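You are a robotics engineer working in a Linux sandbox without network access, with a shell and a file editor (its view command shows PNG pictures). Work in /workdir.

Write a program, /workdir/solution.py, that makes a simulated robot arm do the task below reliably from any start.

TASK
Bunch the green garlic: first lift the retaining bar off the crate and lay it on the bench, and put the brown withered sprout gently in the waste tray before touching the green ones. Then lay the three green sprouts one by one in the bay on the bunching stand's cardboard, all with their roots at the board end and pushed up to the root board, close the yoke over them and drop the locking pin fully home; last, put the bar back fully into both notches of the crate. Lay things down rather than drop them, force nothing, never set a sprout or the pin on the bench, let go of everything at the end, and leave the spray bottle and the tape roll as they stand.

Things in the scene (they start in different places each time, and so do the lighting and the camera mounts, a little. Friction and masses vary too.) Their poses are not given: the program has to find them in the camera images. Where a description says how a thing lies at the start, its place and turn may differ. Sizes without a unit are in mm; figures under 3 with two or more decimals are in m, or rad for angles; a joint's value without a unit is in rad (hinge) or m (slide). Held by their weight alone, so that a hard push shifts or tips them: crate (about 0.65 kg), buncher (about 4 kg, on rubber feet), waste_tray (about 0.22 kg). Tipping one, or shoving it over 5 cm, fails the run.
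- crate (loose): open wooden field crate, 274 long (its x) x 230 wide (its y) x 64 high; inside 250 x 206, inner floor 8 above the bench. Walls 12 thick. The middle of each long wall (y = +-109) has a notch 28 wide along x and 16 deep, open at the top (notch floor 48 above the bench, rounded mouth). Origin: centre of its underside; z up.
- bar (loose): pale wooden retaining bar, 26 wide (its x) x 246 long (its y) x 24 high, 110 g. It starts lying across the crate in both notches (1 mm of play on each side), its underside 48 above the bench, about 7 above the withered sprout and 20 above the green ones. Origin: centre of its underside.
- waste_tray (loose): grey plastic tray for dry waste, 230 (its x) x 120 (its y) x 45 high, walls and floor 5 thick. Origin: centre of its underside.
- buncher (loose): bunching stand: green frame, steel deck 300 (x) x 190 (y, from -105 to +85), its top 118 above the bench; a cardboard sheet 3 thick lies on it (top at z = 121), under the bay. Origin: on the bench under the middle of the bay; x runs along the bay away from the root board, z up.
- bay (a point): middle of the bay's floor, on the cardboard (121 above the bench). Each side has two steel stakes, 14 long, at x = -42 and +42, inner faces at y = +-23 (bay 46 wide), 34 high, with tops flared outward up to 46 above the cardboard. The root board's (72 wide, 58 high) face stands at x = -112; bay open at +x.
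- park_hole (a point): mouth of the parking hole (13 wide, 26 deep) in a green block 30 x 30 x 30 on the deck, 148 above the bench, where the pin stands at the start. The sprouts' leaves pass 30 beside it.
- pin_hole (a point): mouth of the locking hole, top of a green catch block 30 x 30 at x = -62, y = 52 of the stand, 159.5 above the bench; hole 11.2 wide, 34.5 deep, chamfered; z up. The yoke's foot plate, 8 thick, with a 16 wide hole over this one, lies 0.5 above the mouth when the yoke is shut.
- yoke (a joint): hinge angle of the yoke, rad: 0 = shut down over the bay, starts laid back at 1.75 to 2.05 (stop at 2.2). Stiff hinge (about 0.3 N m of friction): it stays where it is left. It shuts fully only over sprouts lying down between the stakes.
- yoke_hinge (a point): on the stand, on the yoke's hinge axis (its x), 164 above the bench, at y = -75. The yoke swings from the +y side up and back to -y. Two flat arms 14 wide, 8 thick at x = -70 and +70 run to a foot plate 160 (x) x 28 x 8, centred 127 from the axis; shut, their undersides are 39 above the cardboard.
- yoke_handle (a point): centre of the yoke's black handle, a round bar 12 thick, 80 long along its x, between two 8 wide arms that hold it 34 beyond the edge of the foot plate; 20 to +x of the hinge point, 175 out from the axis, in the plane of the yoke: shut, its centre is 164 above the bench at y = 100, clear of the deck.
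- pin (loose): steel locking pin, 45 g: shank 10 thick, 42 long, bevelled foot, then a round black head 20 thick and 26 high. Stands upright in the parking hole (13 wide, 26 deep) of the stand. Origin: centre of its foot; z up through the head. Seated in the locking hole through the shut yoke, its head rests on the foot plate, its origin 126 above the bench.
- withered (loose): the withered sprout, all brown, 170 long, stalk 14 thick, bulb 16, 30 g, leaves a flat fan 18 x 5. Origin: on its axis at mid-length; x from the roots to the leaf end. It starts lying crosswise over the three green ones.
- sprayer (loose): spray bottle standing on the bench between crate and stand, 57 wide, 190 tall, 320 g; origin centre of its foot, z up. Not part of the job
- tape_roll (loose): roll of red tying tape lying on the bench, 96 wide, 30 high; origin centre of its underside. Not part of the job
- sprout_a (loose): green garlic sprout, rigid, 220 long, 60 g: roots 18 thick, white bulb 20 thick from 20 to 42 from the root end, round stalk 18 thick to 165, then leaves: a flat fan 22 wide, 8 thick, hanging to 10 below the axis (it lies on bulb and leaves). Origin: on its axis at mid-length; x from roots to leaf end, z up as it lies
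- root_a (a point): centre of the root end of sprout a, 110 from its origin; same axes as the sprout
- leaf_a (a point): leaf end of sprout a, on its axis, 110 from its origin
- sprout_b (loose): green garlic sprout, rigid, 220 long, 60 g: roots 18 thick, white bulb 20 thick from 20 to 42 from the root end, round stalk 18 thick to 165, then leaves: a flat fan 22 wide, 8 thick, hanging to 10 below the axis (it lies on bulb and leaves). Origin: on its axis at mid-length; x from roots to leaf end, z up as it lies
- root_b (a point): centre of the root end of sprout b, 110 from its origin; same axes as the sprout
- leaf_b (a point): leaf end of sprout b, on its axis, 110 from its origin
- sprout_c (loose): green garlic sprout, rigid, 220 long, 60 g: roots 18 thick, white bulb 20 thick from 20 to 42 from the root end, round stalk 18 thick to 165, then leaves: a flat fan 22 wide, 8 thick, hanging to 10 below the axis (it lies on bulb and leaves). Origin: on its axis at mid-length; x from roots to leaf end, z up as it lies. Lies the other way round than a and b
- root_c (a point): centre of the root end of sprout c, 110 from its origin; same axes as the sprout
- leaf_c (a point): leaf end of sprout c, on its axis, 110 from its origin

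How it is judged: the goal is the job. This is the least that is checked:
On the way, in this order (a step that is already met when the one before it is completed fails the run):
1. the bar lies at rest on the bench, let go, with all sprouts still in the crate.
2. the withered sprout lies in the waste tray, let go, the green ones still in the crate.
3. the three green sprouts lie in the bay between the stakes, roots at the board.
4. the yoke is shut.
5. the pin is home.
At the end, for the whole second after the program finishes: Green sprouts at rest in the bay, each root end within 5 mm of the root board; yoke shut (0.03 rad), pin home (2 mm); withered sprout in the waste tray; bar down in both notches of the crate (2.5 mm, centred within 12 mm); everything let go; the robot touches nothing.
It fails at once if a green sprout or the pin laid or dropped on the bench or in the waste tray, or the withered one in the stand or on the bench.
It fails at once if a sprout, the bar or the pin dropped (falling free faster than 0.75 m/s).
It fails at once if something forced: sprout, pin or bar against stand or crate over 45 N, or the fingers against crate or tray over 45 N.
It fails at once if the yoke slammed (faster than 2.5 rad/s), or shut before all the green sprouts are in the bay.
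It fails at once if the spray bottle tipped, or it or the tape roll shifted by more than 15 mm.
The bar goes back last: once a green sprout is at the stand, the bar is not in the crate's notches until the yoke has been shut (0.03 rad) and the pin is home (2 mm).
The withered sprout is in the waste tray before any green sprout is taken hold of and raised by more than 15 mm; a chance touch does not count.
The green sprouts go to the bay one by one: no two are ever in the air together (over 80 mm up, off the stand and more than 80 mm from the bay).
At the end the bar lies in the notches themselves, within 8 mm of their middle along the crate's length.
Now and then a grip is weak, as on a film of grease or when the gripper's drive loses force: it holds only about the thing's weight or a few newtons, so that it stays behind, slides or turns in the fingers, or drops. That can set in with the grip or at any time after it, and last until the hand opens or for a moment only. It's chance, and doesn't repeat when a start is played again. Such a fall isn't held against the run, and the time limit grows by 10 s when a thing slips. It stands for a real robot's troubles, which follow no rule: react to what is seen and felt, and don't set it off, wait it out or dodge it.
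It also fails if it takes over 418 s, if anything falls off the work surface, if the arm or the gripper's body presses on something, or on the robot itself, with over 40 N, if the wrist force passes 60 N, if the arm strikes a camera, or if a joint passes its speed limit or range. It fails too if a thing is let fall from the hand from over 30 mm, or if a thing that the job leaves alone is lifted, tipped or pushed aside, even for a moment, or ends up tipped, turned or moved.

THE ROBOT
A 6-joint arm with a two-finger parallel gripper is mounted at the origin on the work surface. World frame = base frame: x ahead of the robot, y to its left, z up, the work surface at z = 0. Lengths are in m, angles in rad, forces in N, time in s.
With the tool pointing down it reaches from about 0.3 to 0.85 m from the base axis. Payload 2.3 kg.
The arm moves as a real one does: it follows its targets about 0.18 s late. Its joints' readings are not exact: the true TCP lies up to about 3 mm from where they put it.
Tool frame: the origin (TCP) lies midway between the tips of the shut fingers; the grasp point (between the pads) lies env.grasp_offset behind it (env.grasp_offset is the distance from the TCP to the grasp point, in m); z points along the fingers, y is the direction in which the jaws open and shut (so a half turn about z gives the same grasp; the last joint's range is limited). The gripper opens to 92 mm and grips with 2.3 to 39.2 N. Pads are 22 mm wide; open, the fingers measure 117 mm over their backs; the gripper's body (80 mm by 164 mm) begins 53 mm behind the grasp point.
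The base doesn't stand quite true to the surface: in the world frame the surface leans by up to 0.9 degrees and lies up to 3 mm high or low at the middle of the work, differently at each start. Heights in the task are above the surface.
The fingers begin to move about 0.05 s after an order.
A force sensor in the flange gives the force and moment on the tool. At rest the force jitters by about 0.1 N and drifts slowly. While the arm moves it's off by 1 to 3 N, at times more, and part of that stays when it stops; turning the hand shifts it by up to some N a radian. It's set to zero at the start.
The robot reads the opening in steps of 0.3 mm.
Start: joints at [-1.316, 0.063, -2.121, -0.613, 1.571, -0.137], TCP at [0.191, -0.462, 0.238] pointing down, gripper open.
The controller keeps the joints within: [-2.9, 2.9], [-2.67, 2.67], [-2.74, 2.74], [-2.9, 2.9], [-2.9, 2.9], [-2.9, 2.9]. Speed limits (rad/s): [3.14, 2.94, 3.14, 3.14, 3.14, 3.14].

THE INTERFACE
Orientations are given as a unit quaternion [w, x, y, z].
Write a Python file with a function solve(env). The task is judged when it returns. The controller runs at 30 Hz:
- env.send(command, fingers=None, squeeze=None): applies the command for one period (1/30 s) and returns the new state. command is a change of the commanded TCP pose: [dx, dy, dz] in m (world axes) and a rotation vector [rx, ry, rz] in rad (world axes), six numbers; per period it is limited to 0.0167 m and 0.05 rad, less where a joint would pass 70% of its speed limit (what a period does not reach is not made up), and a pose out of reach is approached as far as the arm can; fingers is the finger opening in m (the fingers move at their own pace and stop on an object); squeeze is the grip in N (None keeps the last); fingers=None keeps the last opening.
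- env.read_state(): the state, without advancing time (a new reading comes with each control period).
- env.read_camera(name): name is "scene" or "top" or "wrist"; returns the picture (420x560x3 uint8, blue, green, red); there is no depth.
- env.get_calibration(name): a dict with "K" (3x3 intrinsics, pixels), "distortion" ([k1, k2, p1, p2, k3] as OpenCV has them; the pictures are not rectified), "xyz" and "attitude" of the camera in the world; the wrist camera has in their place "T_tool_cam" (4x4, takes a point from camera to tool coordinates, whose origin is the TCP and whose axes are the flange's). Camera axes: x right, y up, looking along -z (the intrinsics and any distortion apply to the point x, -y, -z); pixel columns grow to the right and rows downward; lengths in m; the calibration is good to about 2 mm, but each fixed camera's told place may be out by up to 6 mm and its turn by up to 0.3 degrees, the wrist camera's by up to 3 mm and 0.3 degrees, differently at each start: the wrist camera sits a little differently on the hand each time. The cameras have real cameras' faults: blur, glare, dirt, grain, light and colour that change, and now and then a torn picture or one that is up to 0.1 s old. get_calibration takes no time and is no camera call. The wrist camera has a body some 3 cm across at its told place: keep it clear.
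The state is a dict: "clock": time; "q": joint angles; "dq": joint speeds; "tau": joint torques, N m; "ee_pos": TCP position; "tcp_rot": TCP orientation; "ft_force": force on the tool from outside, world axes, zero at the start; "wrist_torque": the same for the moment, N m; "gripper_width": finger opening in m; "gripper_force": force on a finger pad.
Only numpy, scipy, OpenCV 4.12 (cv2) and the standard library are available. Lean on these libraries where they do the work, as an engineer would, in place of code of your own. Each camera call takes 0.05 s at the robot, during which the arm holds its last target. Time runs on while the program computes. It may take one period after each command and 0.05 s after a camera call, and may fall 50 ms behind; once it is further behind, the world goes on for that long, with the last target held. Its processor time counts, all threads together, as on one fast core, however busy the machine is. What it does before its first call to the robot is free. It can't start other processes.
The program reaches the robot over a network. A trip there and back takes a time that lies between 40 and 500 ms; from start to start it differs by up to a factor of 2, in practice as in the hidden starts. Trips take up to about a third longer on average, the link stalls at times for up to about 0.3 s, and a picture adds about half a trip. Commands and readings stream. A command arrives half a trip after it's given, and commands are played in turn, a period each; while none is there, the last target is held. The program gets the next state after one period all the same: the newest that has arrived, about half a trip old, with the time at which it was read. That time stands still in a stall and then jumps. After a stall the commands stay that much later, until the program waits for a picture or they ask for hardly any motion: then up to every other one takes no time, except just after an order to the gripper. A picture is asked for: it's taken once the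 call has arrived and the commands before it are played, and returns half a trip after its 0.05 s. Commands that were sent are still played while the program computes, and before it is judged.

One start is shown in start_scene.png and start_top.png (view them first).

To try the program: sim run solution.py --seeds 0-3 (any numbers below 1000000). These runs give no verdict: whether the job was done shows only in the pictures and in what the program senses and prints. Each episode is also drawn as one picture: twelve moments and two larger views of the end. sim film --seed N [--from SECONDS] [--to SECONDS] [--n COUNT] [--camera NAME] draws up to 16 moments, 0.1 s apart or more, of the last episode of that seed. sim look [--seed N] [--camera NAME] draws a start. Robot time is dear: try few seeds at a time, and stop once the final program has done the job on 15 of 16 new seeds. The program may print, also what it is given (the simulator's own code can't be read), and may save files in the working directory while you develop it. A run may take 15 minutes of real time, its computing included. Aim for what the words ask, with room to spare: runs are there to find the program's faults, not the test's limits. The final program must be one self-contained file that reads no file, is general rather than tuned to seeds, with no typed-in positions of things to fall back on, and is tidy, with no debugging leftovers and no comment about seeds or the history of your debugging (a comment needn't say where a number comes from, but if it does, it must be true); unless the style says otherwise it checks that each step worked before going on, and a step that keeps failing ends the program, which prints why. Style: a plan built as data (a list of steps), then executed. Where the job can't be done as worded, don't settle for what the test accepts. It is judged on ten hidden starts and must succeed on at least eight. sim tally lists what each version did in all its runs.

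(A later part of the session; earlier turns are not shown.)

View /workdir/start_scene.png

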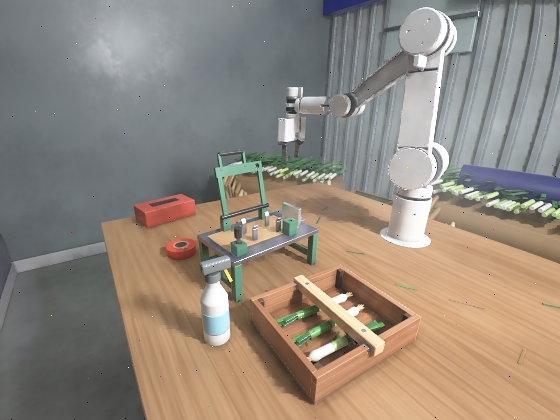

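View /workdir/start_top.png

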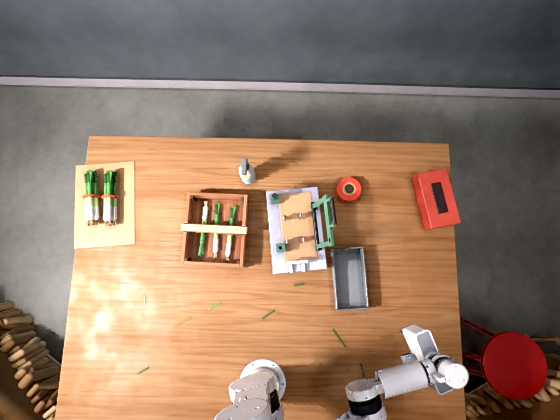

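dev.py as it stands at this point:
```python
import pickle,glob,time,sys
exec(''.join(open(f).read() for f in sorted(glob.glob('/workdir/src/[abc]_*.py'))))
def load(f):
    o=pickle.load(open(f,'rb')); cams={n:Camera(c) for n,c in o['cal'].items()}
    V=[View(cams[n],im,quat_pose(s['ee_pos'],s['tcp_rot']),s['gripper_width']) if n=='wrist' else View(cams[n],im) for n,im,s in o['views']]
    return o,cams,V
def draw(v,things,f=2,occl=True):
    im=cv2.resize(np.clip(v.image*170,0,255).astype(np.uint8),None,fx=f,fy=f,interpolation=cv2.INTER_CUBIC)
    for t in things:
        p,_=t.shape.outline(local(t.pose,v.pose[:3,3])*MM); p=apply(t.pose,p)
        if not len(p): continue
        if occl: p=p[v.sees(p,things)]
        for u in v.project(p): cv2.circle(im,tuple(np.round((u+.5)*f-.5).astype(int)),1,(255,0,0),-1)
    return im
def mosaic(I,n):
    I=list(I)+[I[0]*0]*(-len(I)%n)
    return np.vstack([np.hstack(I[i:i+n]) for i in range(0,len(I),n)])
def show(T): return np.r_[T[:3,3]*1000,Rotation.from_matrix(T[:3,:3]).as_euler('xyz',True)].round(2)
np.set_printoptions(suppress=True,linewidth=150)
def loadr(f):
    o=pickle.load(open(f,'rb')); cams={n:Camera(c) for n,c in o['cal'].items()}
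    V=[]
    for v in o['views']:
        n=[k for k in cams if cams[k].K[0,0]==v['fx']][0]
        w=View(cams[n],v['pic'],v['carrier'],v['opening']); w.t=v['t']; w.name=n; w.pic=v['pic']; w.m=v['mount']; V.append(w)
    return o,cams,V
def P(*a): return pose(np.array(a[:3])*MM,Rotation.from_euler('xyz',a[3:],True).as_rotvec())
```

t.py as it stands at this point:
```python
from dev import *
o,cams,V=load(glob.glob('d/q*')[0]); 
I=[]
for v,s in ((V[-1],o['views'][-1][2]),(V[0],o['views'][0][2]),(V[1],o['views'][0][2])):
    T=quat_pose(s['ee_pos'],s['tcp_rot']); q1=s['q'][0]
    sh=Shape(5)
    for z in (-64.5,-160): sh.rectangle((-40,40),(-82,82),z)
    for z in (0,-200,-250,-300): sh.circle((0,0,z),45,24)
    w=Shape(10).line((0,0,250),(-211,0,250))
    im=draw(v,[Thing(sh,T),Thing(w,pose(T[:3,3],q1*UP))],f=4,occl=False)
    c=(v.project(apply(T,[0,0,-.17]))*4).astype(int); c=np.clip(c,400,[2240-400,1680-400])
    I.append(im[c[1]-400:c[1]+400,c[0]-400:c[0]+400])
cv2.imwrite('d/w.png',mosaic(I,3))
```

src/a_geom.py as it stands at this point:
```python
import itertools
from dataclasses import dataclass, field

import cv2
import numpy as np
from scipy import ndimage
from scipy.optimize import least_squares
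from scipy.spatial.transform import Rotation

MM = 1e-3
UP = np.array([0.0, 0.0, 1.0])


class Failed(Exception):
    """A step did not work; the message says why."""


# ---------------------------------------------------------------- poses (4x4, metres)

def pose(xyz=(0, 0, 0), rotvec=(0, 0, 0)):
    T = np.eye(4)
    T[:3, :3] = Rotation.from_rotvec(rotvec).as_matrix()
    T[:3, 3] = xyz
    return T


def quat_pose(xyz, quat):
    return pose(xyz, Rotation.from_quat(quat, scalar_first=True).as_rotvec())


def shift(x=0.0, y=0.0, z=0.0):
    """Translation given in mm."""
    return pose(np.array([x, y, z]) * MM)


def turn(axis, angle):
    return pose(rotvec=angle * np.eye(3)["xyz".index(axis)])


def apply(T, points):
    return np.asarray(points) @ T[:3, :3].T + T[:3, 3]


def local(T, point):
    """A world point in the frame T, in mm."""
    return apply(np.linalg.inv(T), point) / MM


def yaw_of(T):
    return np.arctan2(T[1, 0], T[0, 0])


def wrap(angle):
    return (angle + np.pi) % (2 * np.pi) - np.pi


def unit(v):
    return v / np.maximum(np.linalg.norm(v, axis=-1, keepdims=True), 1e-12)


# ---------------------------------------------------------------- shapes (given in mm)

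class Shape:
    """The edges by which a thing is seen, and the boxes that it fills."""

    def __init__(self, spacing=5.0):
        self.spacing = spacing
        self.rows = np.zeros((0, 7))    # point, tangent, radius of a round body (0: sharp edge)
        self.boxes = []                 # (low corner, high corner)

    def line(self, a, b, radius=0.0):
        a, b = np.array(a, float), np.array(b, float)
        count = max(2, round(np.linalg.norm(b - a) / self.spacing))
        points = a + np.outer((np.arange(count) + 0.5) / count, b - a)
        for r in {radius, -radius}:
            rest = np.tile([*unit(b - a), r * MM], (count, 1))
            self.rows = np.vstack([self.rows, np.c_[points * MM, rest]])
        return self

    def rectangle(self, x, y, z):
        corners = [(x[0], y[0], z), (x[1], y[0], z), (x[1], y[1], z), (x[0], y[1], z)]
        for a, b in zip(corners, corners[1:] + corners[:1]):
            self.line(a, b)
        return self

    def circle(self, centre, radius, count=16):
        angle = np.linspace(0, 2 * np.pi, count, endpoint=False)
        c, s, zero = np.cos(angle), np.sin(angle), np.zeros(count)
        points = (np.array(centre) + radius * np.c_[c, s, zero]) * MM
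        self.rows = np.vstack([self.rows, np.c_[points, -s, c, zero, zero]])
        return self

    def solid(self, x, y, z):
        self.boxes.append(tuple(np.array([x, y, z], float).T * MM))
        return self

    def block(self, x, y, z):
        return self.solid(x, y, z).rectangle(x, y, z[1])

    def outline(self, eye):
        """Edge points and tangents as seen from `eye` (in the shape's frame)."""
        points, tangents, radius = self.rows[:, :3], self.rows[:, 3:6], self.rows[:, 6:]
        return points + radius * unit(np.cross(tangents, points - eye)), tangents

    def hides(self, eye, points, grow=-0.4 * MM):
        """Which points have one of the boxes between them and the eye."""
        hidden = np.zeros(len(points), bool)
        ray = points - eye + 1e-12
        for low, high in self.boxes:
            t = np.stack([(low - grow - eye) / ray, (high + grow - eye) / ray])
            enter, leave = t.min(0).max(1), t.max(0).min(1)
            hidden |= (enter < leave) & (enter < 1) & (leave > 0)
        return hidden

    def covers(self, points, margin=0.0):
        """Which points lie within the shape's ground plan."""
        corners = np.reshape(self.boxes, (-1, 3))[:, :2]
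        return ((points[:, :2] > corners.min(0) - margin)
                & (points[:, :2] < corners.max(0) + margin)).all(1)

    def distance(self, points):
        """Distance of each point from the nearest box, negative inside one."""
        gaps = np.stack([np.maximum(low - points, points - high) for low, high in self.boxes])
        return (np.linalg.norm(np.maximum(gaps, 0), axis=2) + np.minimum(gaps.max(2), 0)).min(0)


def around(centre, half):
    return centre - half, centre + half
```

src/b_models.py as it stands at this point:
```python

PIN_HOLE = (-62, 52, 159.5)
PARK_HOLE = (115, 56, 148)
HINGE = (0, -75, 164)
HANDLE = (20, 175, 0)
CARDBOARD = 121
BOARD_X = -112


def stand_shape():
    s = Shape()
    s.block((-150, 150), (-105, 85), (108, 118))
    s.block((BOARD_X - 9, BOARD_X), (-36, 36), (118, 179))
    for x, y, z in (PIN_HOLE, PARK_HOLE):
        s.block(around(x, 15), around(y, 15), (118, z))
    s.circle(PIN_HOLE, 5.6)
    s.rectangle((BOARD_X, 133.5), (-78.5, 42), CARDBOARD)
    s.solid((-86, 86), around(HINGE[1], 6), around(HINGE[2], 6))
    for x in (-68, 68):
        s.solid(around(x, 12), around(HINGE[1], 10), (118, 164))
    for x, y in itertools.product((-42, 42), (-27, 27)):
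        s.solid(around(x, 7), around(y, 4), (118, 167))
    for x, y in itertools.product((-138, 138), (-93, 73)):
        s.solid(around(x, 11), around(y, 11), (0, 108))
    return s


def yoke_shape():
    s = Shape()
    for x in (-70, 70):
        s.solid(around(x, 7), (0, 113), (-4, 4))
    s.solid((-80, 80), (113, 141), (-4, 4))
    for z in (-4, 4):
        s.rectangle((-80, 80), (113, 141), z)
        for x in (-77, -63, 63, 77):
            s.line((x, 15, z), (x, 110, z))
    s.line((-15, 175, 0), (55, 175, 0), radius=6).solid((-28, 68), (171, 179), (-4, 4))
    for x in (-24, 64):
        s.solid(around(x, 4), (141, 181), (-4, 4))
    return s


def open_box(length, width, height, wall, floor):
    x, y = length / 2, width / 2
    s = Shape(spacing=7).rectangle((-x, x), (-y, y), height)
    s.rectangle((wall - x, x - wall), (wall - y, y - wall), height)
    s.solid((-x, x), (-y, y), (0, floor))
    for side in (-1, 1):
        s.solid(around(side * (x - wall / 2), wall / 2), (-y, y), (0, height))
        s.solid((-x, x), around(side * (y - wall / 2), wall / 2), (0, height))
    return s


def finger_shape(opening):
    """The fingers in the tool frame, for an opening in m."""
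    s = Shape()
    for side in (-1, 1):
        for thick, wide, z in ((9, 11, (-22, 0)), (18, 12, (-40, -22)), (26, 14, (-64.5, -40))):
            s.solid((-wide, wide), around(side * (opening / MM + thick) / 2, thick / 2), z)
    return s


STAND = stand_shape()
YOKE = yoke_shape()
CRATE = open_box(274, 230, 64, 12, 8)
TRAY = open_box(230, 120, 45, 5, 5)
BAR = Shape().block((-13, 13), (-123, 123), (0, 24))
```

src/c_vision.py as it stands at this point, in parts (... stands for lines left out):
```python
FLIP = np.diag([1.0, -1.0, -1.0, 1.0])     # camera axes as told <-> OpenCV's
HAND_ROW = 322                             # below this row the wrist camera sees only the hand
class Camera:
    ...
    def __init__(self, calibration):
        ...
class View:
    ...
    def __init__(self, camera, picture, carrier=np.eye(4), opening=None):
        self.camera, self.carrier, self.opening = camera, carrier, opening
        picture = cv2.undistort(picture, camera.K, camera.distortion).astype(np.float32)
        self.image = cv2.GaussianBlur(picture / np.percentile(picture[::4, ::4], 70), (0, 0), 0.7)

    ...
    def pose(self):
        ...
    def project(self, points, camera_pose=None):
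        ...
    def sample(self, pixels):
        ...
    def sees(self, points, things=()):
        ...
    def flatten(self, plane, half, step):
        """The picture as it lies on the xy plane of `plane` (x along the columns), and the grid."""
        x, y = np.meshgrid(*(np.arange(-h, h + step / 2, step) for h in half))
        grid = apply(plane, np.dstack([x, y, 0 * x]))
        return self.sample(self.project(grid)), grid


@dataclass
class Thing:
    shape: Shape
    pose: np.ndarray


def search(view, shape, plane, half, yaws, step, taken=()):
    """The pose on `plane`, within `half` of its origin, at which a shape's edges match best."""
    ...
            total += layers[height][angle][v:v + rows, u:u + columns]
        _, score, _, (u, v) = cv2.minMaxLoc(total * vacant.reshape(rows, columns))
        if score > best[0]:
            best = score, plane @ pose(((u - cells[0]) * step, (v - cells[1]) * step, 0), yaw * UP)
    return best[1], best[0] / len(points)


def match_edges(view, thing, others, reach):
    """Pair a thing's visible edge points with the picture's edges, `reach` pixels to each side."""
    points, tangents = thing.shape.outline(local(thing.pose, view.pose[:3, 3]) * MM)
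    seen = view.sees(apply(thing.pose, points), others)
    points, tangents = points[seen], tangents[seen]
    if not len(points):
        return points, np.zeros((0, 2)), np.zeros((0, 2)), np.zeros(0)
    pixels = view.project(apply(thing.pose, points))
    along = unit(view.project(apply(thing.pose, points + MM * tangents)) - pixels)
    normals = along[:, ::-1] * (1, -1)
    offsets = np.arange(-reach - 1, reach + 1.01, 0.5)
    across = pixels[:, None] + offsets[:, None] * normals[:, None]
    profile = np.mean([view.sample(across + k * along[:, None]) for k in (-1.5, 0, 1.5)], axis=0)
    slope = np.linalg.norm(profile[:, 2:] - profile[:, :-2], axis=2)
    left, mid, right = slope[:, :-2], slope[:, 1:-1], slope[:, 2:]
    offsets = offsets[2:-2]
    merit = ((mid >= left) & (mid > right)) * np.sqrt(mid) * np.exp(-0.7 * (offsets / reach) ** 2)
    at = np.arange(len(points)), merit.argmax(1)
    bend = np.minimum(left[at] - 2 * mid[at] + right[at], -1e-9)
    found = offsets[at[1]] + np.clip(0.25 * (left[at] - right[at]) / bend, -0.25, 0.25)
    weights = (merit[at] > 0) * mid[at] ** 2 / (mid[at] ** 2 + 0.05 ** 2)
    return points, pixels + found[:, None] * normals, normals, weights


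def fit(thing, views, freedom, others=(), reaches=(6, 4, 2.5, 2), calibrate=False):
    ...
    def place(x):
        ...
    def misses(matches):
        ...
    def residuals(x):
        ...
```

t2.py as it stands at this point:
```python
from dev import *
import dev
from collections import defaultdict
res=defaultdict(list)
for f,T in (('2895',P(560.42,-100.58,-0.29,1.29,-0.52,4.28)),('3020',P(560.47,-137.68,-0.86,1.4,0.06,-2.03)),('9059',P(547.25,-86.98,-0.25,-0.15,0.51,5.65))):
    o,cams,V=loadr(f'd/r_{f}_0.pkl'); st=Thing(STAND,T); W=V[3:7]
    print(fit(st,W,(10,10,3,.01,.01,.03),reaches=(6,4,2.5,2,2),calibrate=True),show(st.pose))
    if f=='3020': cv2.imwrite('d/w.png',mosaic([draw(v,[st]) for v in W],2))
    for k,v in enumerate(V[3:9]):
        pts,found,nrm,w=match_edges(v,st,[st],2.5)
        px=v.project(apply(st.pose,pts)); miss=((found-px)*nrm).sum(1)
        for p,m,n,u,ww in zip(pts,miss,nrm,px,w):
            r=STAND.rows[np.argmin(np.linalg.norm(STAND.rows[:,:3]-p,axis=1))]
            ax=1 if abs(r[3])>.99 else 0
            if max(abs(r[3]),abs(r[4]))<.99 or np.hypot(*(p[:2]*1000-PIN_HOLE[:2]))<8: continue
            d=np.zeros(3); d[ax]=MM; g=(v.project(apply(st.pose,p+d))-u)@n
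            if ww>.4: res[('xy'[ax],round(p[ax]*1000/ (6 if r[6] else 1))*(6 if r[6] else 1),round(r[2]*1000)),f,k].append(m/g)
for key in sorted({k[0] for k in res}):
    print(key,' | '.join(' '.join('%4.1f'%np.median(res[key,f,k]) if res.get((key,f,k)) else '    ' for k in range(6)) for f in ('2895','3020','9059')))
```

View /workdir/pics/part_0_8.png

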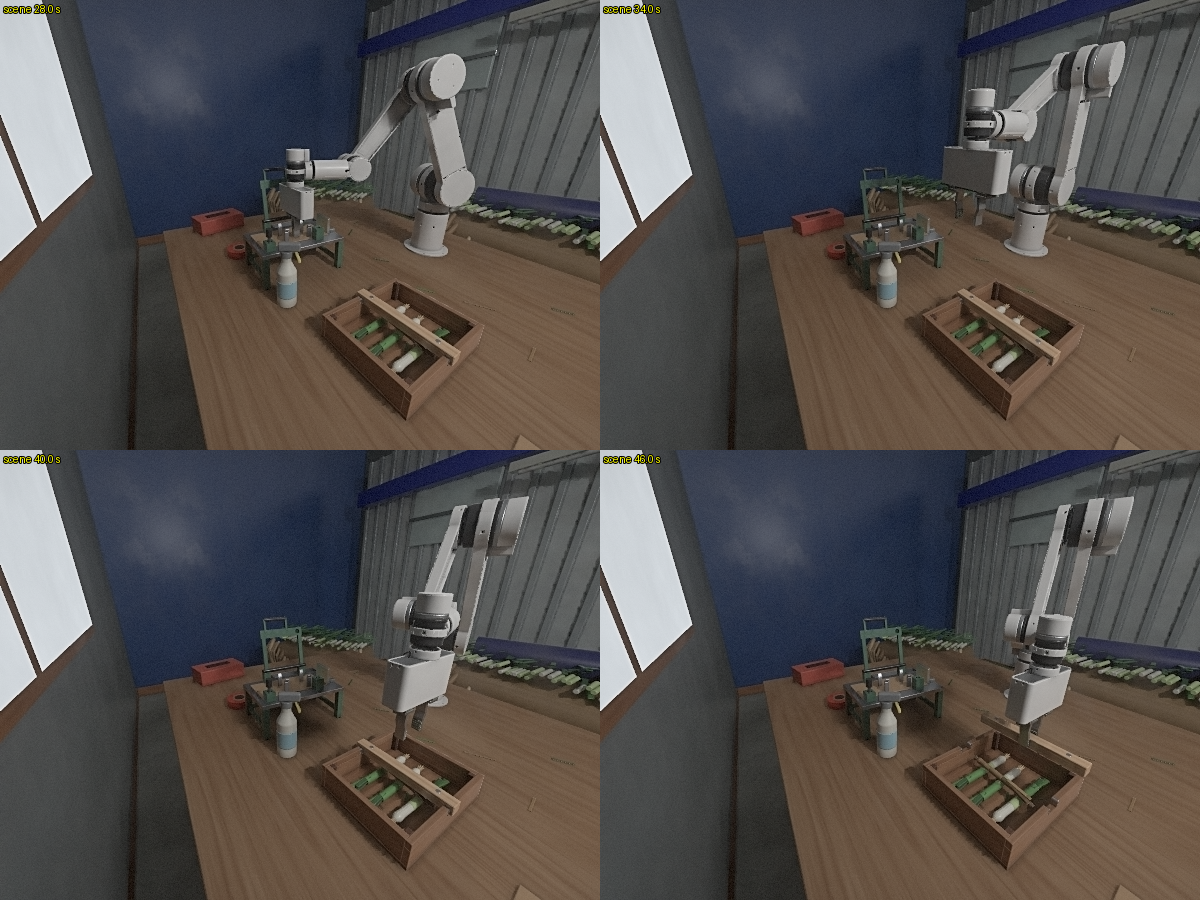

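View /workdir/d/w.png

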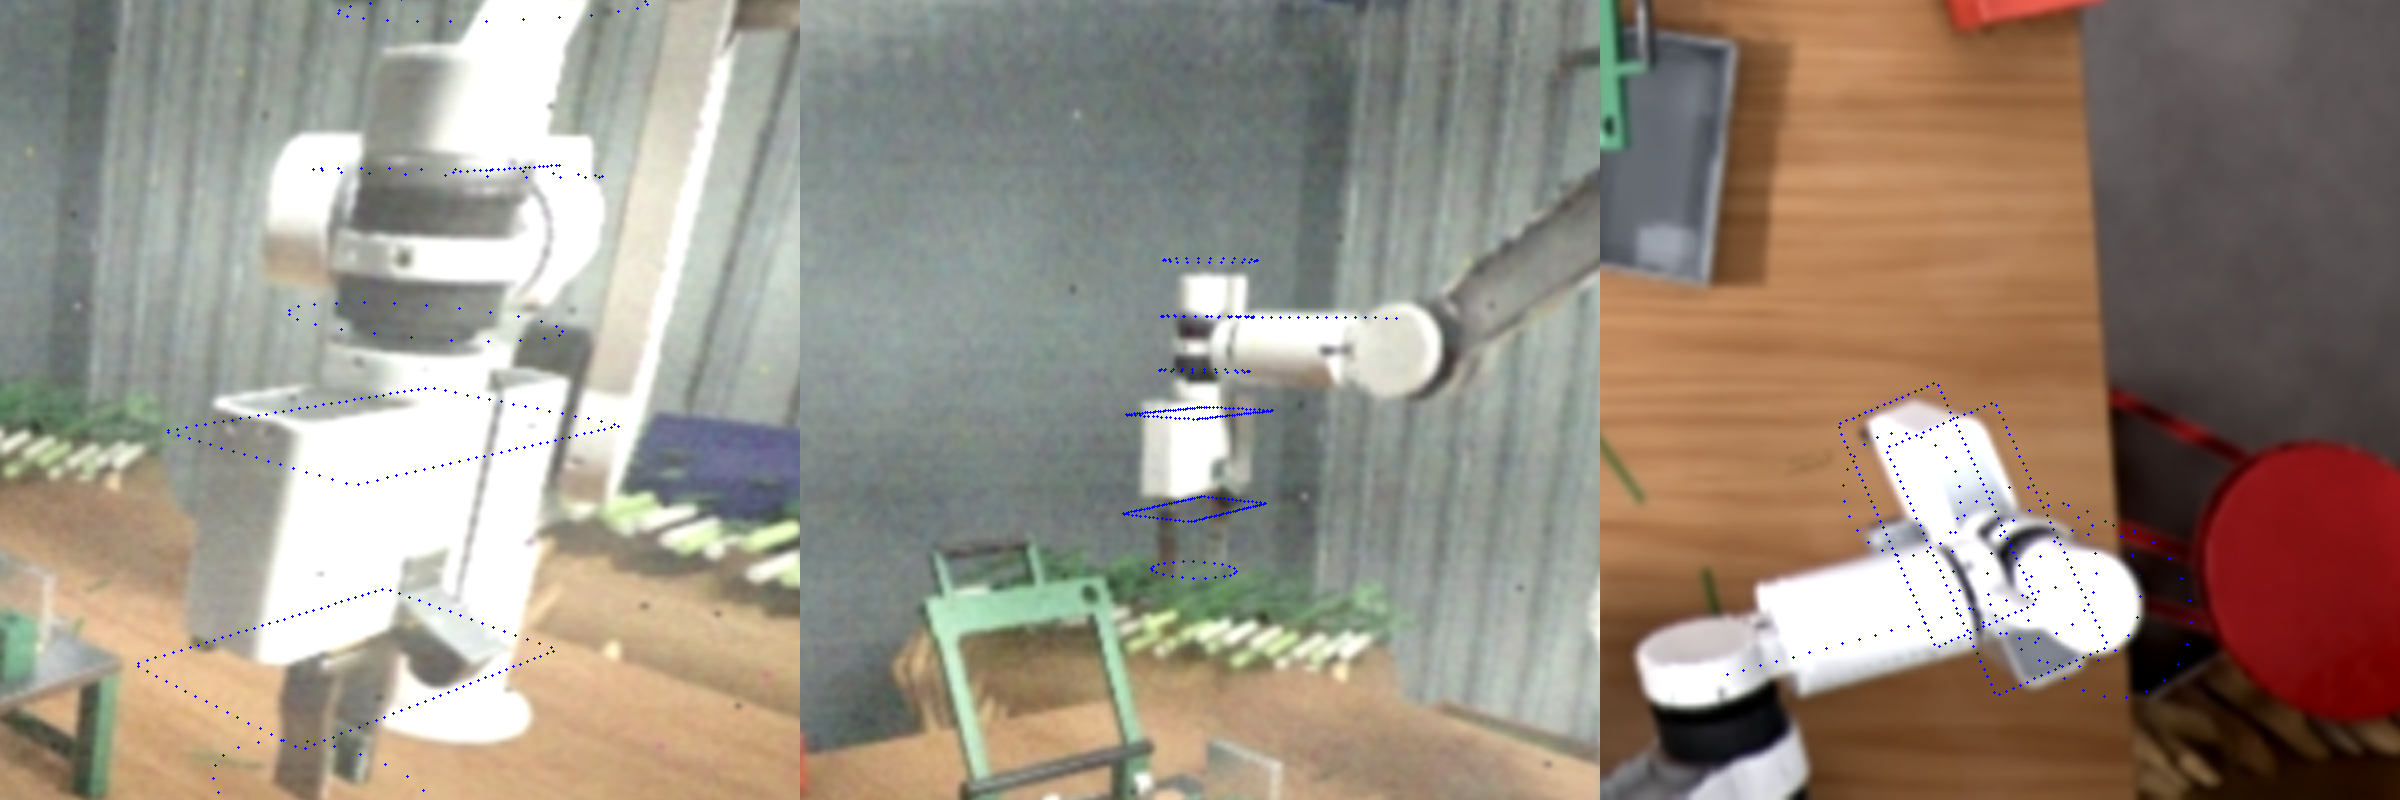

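```bash
cd /workdir; python3 - <<'E'
s=open('src/a_geom.py').read()
s=s.replace('''    """The edges by which a thing is seen, and the boxes that it fills."""

    def __init__(self, spacing=5.0):
        self.spacing = spacing
''','''    """The edges and colours by which a thing is seen, and the boxes that it fills."""

    def __init__(self, spacing=5.0, channels=(1, 1, 1, 2)):
        self.spacing = spacing
        self.channels = np.float32(channels)    # weights of blue, green, red and hue at its edges
        self.marks = np.zeros((0, 4))   # point, weight: above 0 where it is green, below 0 where not
''')
s=s.replace('''    def solid(self''','''    def mark(self, xs, y, weight):
        self.marks = np.vstack([self.marks, [(x * MM, y * MM, 0, weight) for x in xs]])
        return self

    def solid(self''')
s=s.replace('''def around(centre, half):
    return centre - half, centre + half
''','''def around(centre, half):
    return centre - half, centre + half


@dataclass(eq=False)
class Thing:
    shape: Shape
    pose: np.ndarray

    def at(self, x=0.0, y=0.0, z=0.0):
        return self.pose @ shift(x, y, z)

    def contains(self, point, margin=0.0):
        return self.shape.covers(local(self.pose, point)[None] * MM, margin)[0]
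''')
open('src/a_geom.py','w').write(s)
E
cat > src/b_models.py <<'E'

# ---------------------------------------------------------------- the things (mm)

PIN_HOLE = (-62, 52, 159.5)
PARK_HOLE = (115, 56, 148)
HINGE = (0, -75, 164)
HANDLE = (20, 175, 0)           # in the yoke's frame
CARDBOARD = 121
BOARD_X = -112
CRATE_FLOOR = 8
NOTCH_FLOOR = 48
TRAY_FLOOR = 5
PIN_LENGTH = 68
PIN_HOME = 126


def stand_shape():
    s = Shape().block((-150, 150), (-105, 85), (108, 118))
    s.rectangle((BOARD_X, 133.5), (-78.5, 42), CARDBOARD)
    s.block((BOARD_X - 9, BOARD_X), (-36, 36), (118, 179))
    for x, y, z in (PIN_HOLE, PARK_HOLE):
        s.block(around(x, 15), around(y, 15), (118, z))
    s.circle(PIN_HOLE, 5.6)
    s.solid((-86, 86), around(HINGE[1], 6), around(HINGE[2], 6))
    for x in (-68, 68):
        s.solid(around(x, 12), around(HINGE[1], 10), (118, 164))
    for x, y in itertools.product((-42, 42), (-27, 27)):
        s.solid(around(x, 7), around(y, 4), (118, 167))
    for x, y in itertools.product((-138, 138), (-93, 73)):
        s.solid(around(x, 11), around(y, 11), (0, 108))
    return s


def yoke_shape():
    """Origin on the hinge axis, y along the arms."""
    s = Shape().solid((-80, 80), (113, 141), (-4, 4)).solid((-28, 68), (170, 180), (-4, 4))
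    for x in (-70, 70):
        s.solid(around(x, 7), (0, 113), (-4, 4))
    for x in (-24, 64):
        s.solid(around(x, 4), (141, 181), (-4, 4))
    for z in (-4, 4):
        s.rectangle((-80, 80), (113, 141), z)
        for x in (-77, -63, 63, 77):
            s.line((x, 15, z), (x, 110, z))
    return s.line((-15, 175, 0), (55, 175, 0), radius=6)


def lock_shape():
    """The shut yoke's foot plate round the locking hole; origin at the hole's mouth."""
    s = Shape(spacing=2.5).circle((0, 0, 8.5), 8, count=32)
    s.line((-18, -14, 8.5), (-18, 14, 8.5)).line((-18, 14, 8.5), (25, 14, 8.5))
    return s.line((2, -14, 8.5), (25, -14, 8.5))


def open_box(length, width, height, wall, floor):
    x, y = length / 2, width / 2
    s = Shape(spacing=7).rectangle((-x, x), (-y, y), height)
    s.rectangle((wall - x, x - wall), (wall - y, y - wall), height)
    s.solid((-x, x), (-y, y), (0, floor))
    for side in (-1, 1):
        s.solid(around(side * (x - wall / 2), wall / 2), (-y, y), (0, height))
        s.solid((-x, x), around(side * (y - wall / 2), wall / 2), (0, height))
    return s


def bar_shape():
    """Origin at its centre, x along it."""
    s = Shape().block((-123, 123), (-13, 13), (-12, 12))
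    return s.circle((-70, 0, 12), 4.5, count=8).circle((70, 0, 12), 4.5, count=8)


def green_shape():
    s = Shape(spacing=4, channels=(0.6, 0.3, 0.3, 3)).solid((-110, 110), (-8, 8), (-8, 5))
    s.line((-66, 0, 0), (56, 0, 0), radius=9).line((-81, 0, 0), (-73, 0, 0), radius=10)
    for x, y in itertools.product((-38, -2, 58), (-4, 0, 4)):
        s.line((x, y - 2, 8.5), (x, y + 2, 8.5))
    s.line((-92, -3, 2), (-92, 3, 2))
    s.mark(range(3, 105, 6), 0, 1.5).mark(range(-104, -40, 6), 0, -1.5)
    return s.mark(range(5, 55, 10), 15, -0.5).mark(range(5, 55, 10), -15, -0.5)


def withered_shape():
    s = Shape(spacing=3, channels=(0.5, 0.5, 0.5, 5)).solid((-85, 85), (-6, 6), (-6, 4))
    s.line((-52, 0, 0), (25, 0, 0), radius=7).line((-66, 0, 0), (-54, 0, 0), radius=8)
    s.line((28, 6, 0), (70, 9, 0)).line((28, -6, 0), (70, -9, 0))
    for x, y in itertools.product((-71, 10, 24), (-2, 2)):
        s.line((x, y - 2, 4), (x, y + 2, 4))
    s.line((82, -6, 0), (82, 6, 0))
    return s.mark(range(-65, 70, 5), 0, -1.5)


def pin_shape():
    s = Shape(spacing=2).circle((0, 0, PIN_LENGTH), 10, count=32)
    s.line((0, 0, 44), (0, 0, 66), radius=10).line((0, 0, 3), (0, 0, 40), radius=5)
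    s.circle((0, 0, 1.5), 5).solid((-3.5, 3.5), (-3.5, 3.5), (0, 42))
    return s.solid((-7, 7), (-7, 7), (42, PIN_LENGTH))


def finger_shape(opening):
    """The fingers in the tool frame, for an opening in m."""
    s = Shape()
    for side in (-1, 1):
        for thick, wide, z in ((9, 11, (-22, 0)), (17, 12, (-40, -22)), (22, 13, (-64.5, -40))):
            s.solid((-wide, wide), around(side * (opening / MM + thick) / 2, thick / 2), z)
    return s


STAND = stand_shape()
YOKE = yoke_shape()
LOCK = lock_shape()
PIN = pin_shape()
CRATE = open_box(274, 230, 64, 12, CRATE_FLOOR)
TRAY = open_box(230, 120, 45, 5, TRAY_FLOOR)
BOTTLE = Shape().solid((-42, 42), (-42, 42), (0, 195))


@dataclass(frozen=True)
class Rod:
    """A kind of long thing that is gripped across its x axis."""
    name: str
    shape: Shape
    width: float        # where it is gripped
    height: float       # of its axis, as it lies
    balance: float      # x of its centre of weight
    depth: float        # how far the fingertips reach below its axis
    squeeze: float      # N


BAR = Rod("bar", bar_shape(), width=26, height=12, balance=0, depth=7, squeeze=30)
WITHERED = Rod("withered sprout", withered_shape(), width=14, height=8, balance=-8, depth=4.5, squeeze=18)
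GREEN = Rod("green sprout", green_shape(), width=18, height=10, balance=-7, depth=5, squeeze=22)
E
python3 - <<'E'
s=open('/workdir/src/c_vision.py').read()
s=s.replace('''        self.image = cv2.GaussianBlur(picture / np.percentile(picture[::4, ::4], 70), (0, 0), 0.7)
''','''        picture = cv2.GaussianBlur(picture / np.percentile(picture[::4, ::4], 70), (0, 0), 0.7)
        # A fourth channel, the hue: high on green, low on wood, and the same in light and shade.
        hue = np.log(picture + 0.05) @ np.float32([-0.4, 1.0, -0.6])
        self.image = np.dstack([picture, hue]).astype(np.float32)
''')
a=s.index('@dataclass\nclass Thing'); b=s.index('def match_edges')
s=s[:a]+'''def edge_layers(flat, bins):
    """For each of `bins` directions, how clear an edge runs that way, from 0 to 1."""
    gx, gy = (cv2.Sobel(flat, -1, *order, scale=1 / 8) for order in ((1, 0), (0, 1)))
    xx, xy, yy = (gx * gx).sum(2), (gx * gy).sum(2), (gy * gy).sum(2)
    layers = []
    for angle in np.arange(bins) * np.pi / bins:
        c, s = float(np.cos(angle)), float(np.sin(angle))
        along = np.clip(c * c * xx + 2 * c * s * xy + s * s * yy, 0, xx + yy)
        edge = np.maximum(np.sqrt(xx + yy - along) - np.sqrt(along), 0)
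        layers.append(edge / (edge + 0.12))
    return layers


def search(view, shape, plane, half, yaws, step, taken=(), count=1):
    """The best matches of a shape lying on `plane`, within `half` (m) of its origin and not on
    the ground of a `taken` thing, as a list of (score, thing)."""
    bins = 12
    margin = int((np.linalg.norm(shape.rows[:, :2], axis=1).max() + 25 * MM) / step) + 1
    cells = np.array([int(h / step) for h in half])
    columns, rows = 2 * cells + 1
    points, tangents = shape.outline(10 * UP)
    heights = np.round(points[:, 2] / (3 * step)) * 3 * step
    flats = {z: view.flatten(plane @ pose(z * UP), (cells + margin) * step, step)[0]
             for z in {0.0, *heights}}
    layers = {z: edge_layers(flats[z] * shape.channels, bins) for z in set(heights)}
    green = np.clip((flats[0.0][..., 3] - 0.14) / 0.12, 0, 1)

    def window(layer, point):
        u, v = point
        return layer[v:v + rows, u:u + columns]

    scores = np.zeros((len(yaws), rows, columns), np.float32)
    for total, yaw in zip(scores, yaws):
        def cell(p):
            return np.round(apply(turn("z", yaw), p)[:, :2] / step).astype(int) + margin
        angles = np.round((np.arctan2(tangents[:, 1], tangents[:, 0]) + yaw) * bins / np.pi)
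        for point, z, angle in zip(cell(points), heights, angles.astype(int) % bins):
            total += window(layers[z][angle], point)
        for point, weight in zip(cell(shape.marks[:, :3]), shape.marks[:, 3]):
            total += float(weight) * window(green, point)

    grid = view.flatten(plane, cells * step, step)[1].reshape(-1, 3)
    best, best_yaw = scores.max(0).ravel() / len(points), scores.argmax(0).ravel()
    for thing in taken:
        best[thing.shape.covers(apply(np.linalg.inv(thing.pose), grid), 30 * MM)] = 0
    found = []
    for _ in range(count):
        k = best.argmax()
        thing = Thing(shape, plane @ pose(local(plane, grid[k]) * MM, yaws[best_yaw[k]] * UP))
        found.append((best[k], thing))
        best[shape.covers(apply(np.linalg.inv(thing.pose), grid), 3 * MM)] = 0
    return found


def find_bottle(view, plane, half, taken):
    """The bottle, seen from above as a spot that is bluer than the bench all round it."""
    step = 3 * MM
    flat, grid = view.flatten(plane @ shift(z=90), half, step)
    blue = np.log(flat[..., 0] + 0.05) - np.log(flat[..., 2] + 0.05)
    disc = cv2.getStructuringElement(cv2.MORPH_ELLIPSE, (31, 31))
    spot = cv2.morphologyEx(cv2.GaussianBlur(blue, (0, 0), 1.5), cv2.MORPH_TOPHAT, disc)
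    spot, grid = cv2.GaussianBlur(spot, (0, 0), 5).ravel(), grid.reshape(-1, 3)
    for thing in taken:
        spot[thing.shape.covers(apply(np.linalg.inv(thing.pose), grid), 25 * MM)] = 0
    return Thing(BOTTLE, plane @ shift(*local(plane, grid[spot.argmax()])[:2]))


'''+s[b:]
s=s.replace("np.linalg.norm(profile[:, 2:] - profile[:, :-2], axis=2)","np.linalg.norm((profile[:, 2:] - profile[:, :-2]) * thing.shape.channels, axis=2)")
open('/workdir/src/c_vision.py','w').write(s)
E
cat > t.py <<'E'
from dev import *
I=[]
ALL=np.arange(-np.pi,np.pi,.05)
for f,T in (('2895',P(564.24,231.71,4.95,0.55,-0.1,-3.93)),('3020',P(519.16,280.96,0.74,-0.04,0.11,3.73)),('9059',P(537.08,279.2,-0.82,-0.17,0.3,3.64))):
    o,cams,V=loadr(f'd/r_{f}_0.pkl'); top=V[0]; th=[]
    for s,ys in ((STAND,ALL),(CRATE,ALL[31:94]),(TRAY,ALL[31:94])):
        t=time.time(); (sc,x),(s2,_)=search(top,s,shift(550),(.25,.45),ys,.004,th,2); th.append(x); print(round(sc,2),round(s2,2),show(x.pose),round(time.time()-t,2))
    b=find_bottle(top,pose((th[0].pose[:3,3]+th[1].pose[:3,3])/2),(.3,.15),th); print('bottle',show(b.pose))
    b.shape=Shape().circle((0,0,60),28)
    I.append(draw(top,th+[b],4,False)[400:1240,560:1680])
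    cams['wrist'].mount=V[-1].m; cr=Thing(CRATE,T)
    for v in V[-2:]:
        t=time.time(); G=search(v,GREEN.shape,T@shift(z=18),(.05,.09),ALL,.002,count=4)
        for sc,g in G: print(' green %.2f'%sc, '%.2f'%fit(g,[v],(4,4,0,0,0,.04),reaches=(4,3,2)),show(np.linalg.inv(T)@g.pose))
        W=search(v,WITHERED.shape,T@shift(z=34),(.09,.06),ALL,.0015,count=2)
        for sc,g in W: print(' with %.2f'%sc, '%.2f'%fit(g,[v],(4,4,0,0,0,.04),reaches=(4,3,2)),show(np.linalg.inv(T)@g.pose))
        print(time.time()-t)
    bar=Thing(BAR.shape,T@shift(z=60)@turn('z',np.pi/2))
    if f=='9059': print('bar',fit(bar,V[-2:],(5,2,1,0,0,.01)),show(np.linalg.inv(T)@bar.pose))
    I.append(draw(V[-2],[g for _,g in G[:3]]+[W[0][1] if f!='9059' else bar],2,False))
cv2.imwrite('d/w.png',mosaic(I,2))
E
python3 t.py
```

View /workdir/d/w.png

```text
0.55 0.37 [ 558.   -104.      0.      0.      0.      3.35] 0.53
0.45 0.41 [562.   240.     0.     0.     0.    -2.38] 0.14
0.5 0.38 [ 514.   -388.      0.      0.      0.     -2.38] 0.11
bottle [749.  53.   0.   0.   0.   0.]
 green 0.82 0.68 [  5.2  -40.21  18.     0.     0.    -3.3 ]
 green 0.80 0.79 [  -5.93   10.62   18.      0.      0.   -178.77]
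 green 0.74 0.76 [-10.51  63.58  18.     0.     0.     2.24]
 green 0.55 0.37 [-44.37  52.27  18.     0.     0.     6.25]
 with 0.41 0.71 [-2.36  4.66 34.    0.    0.   81.97]
 with 0.36 0.38 [ 11.64 -17.36  34.     0.     0.   177.8 ]
0.23149609565734863
 green 0.82 0.72 [  5.57 -39.72  18.     0.     0.    -2.57]
 green 0.78 0.73 [ -12.37   10.58   18.      0.      0.   -178.83]
 green 0.73 0.78 [-9.96 64.51 18.    0.    0.    3.47]
 green 0.58 0.24 [  1.16 -28.72  18.     0.     0.   -14.21]
 with 0.46 0.71 [-1.92  5.89 34.    0.    0.   82.79]
 with 0.44 0.56 [-21.82 -20.32  34.     0.     0.    -0.65]
0.20524311065673828
0.63 0.4 [ 558.   -144.      0.      0.      0.     -2.38] 0.47
0.57 0.46 [518.   268.     0.     0.     0.     3.35] 0.15
0.6 0.45 [ 390.   -404.      0.      0.      0.     -2.38] 0.11
bottle [676.  23.   0.   0.   0.   0.]
 green 0.85 0.67 [ 3.59 -2.   18.    0.    0.    0.38]
 green 0.84 0.67 [ -6.41 -52.57  18.     0.     0.    -1.64]
 green 0.77 0.66 [ -9.27  50.04  18.     0.     0.   179.79]
 green 0.51 0.24 [ -14.62   60.96   18.      0.      0.   -170.45]
 with 0.44 0.81 [-10.47  -9.5   34.     0.     0.    83.52]
 with 0.41 0.40 [ 21.6   52.59  34.     0.     0.   179.21]
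0.20617985725402832
 green 0.86 0.70 [ -6.36 -52.35  18.     0.     0.    -1.52]
 green 0.85 0.82 [ 3.75 -1.28 18.    0.    0.    1.2 ]
 green 0.78 0.70 [-16.09  51.61  18.     0.     0.   178.36]
 green 0.54 0.27 [ -5.95 -40.4   18.     0.     0.   -13.83]
 with 0.49 0.80 [-10.18  -8.27  34.     0.     0.    84.03]
 with 0.49 0.63 [-22.11  34.59  34.     0.     0.     0.06]
0.20211315155029297
0.39 0.36 [550.   -80.     0.     0.     0.     6.21] 0.46
0.45 0.26 [554.   284.     0.     0.     0.     3.35] 0.15
0.44 0.33 [ 446.   -360.      0.      0.      0.     -8.11] 0.11
bottle [720. 105.   0.   0.   0.   0.]
 green 0.70 0.43 [16.43 53.58 18.    0.    0.    2.12]
 green 0.69 0.46 [16.54  0.37 18.    0.    0.    0.3 ]
 green 0.65 0.53 [ -22.26  -52.28   18.      0.      0.   -179.11]
 green 0.42 0.16 [ -4.44  10.72  18.     0.     0.   -11.24]
 with 0.36 0.41 [  37.21  -44.09   34.      0.      0.   -179.69]
 with 0.35 0.38 [-7.91 11.95 34.    0.    0.   90.29]
0.20542311668395996
 green 0.72 0.41 [12.12  0.25 18.    0.    0.    0.64]
 green 0.69 0.52 [11.92 54.45 18.    0.    0.    3.24]
 green 0.67 0.44 [ -28.3   -51.93   18.      0.      0.   -179.66]
 green 0.44 0.16 [ -4.03  10.24  18.     0.     0.   -10.9 ]
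 with 0.38 0.39 [  34.21  -47.6    34.      0.      0.   -179.25]
 with 0.36 0.48 [-13.46  10.83  34.     0.     0.    89.96]
0.21919035911560059
bar 0.7021276595744681 [-0.25  1.5  58.11  0.    0.   90.1 ]
```

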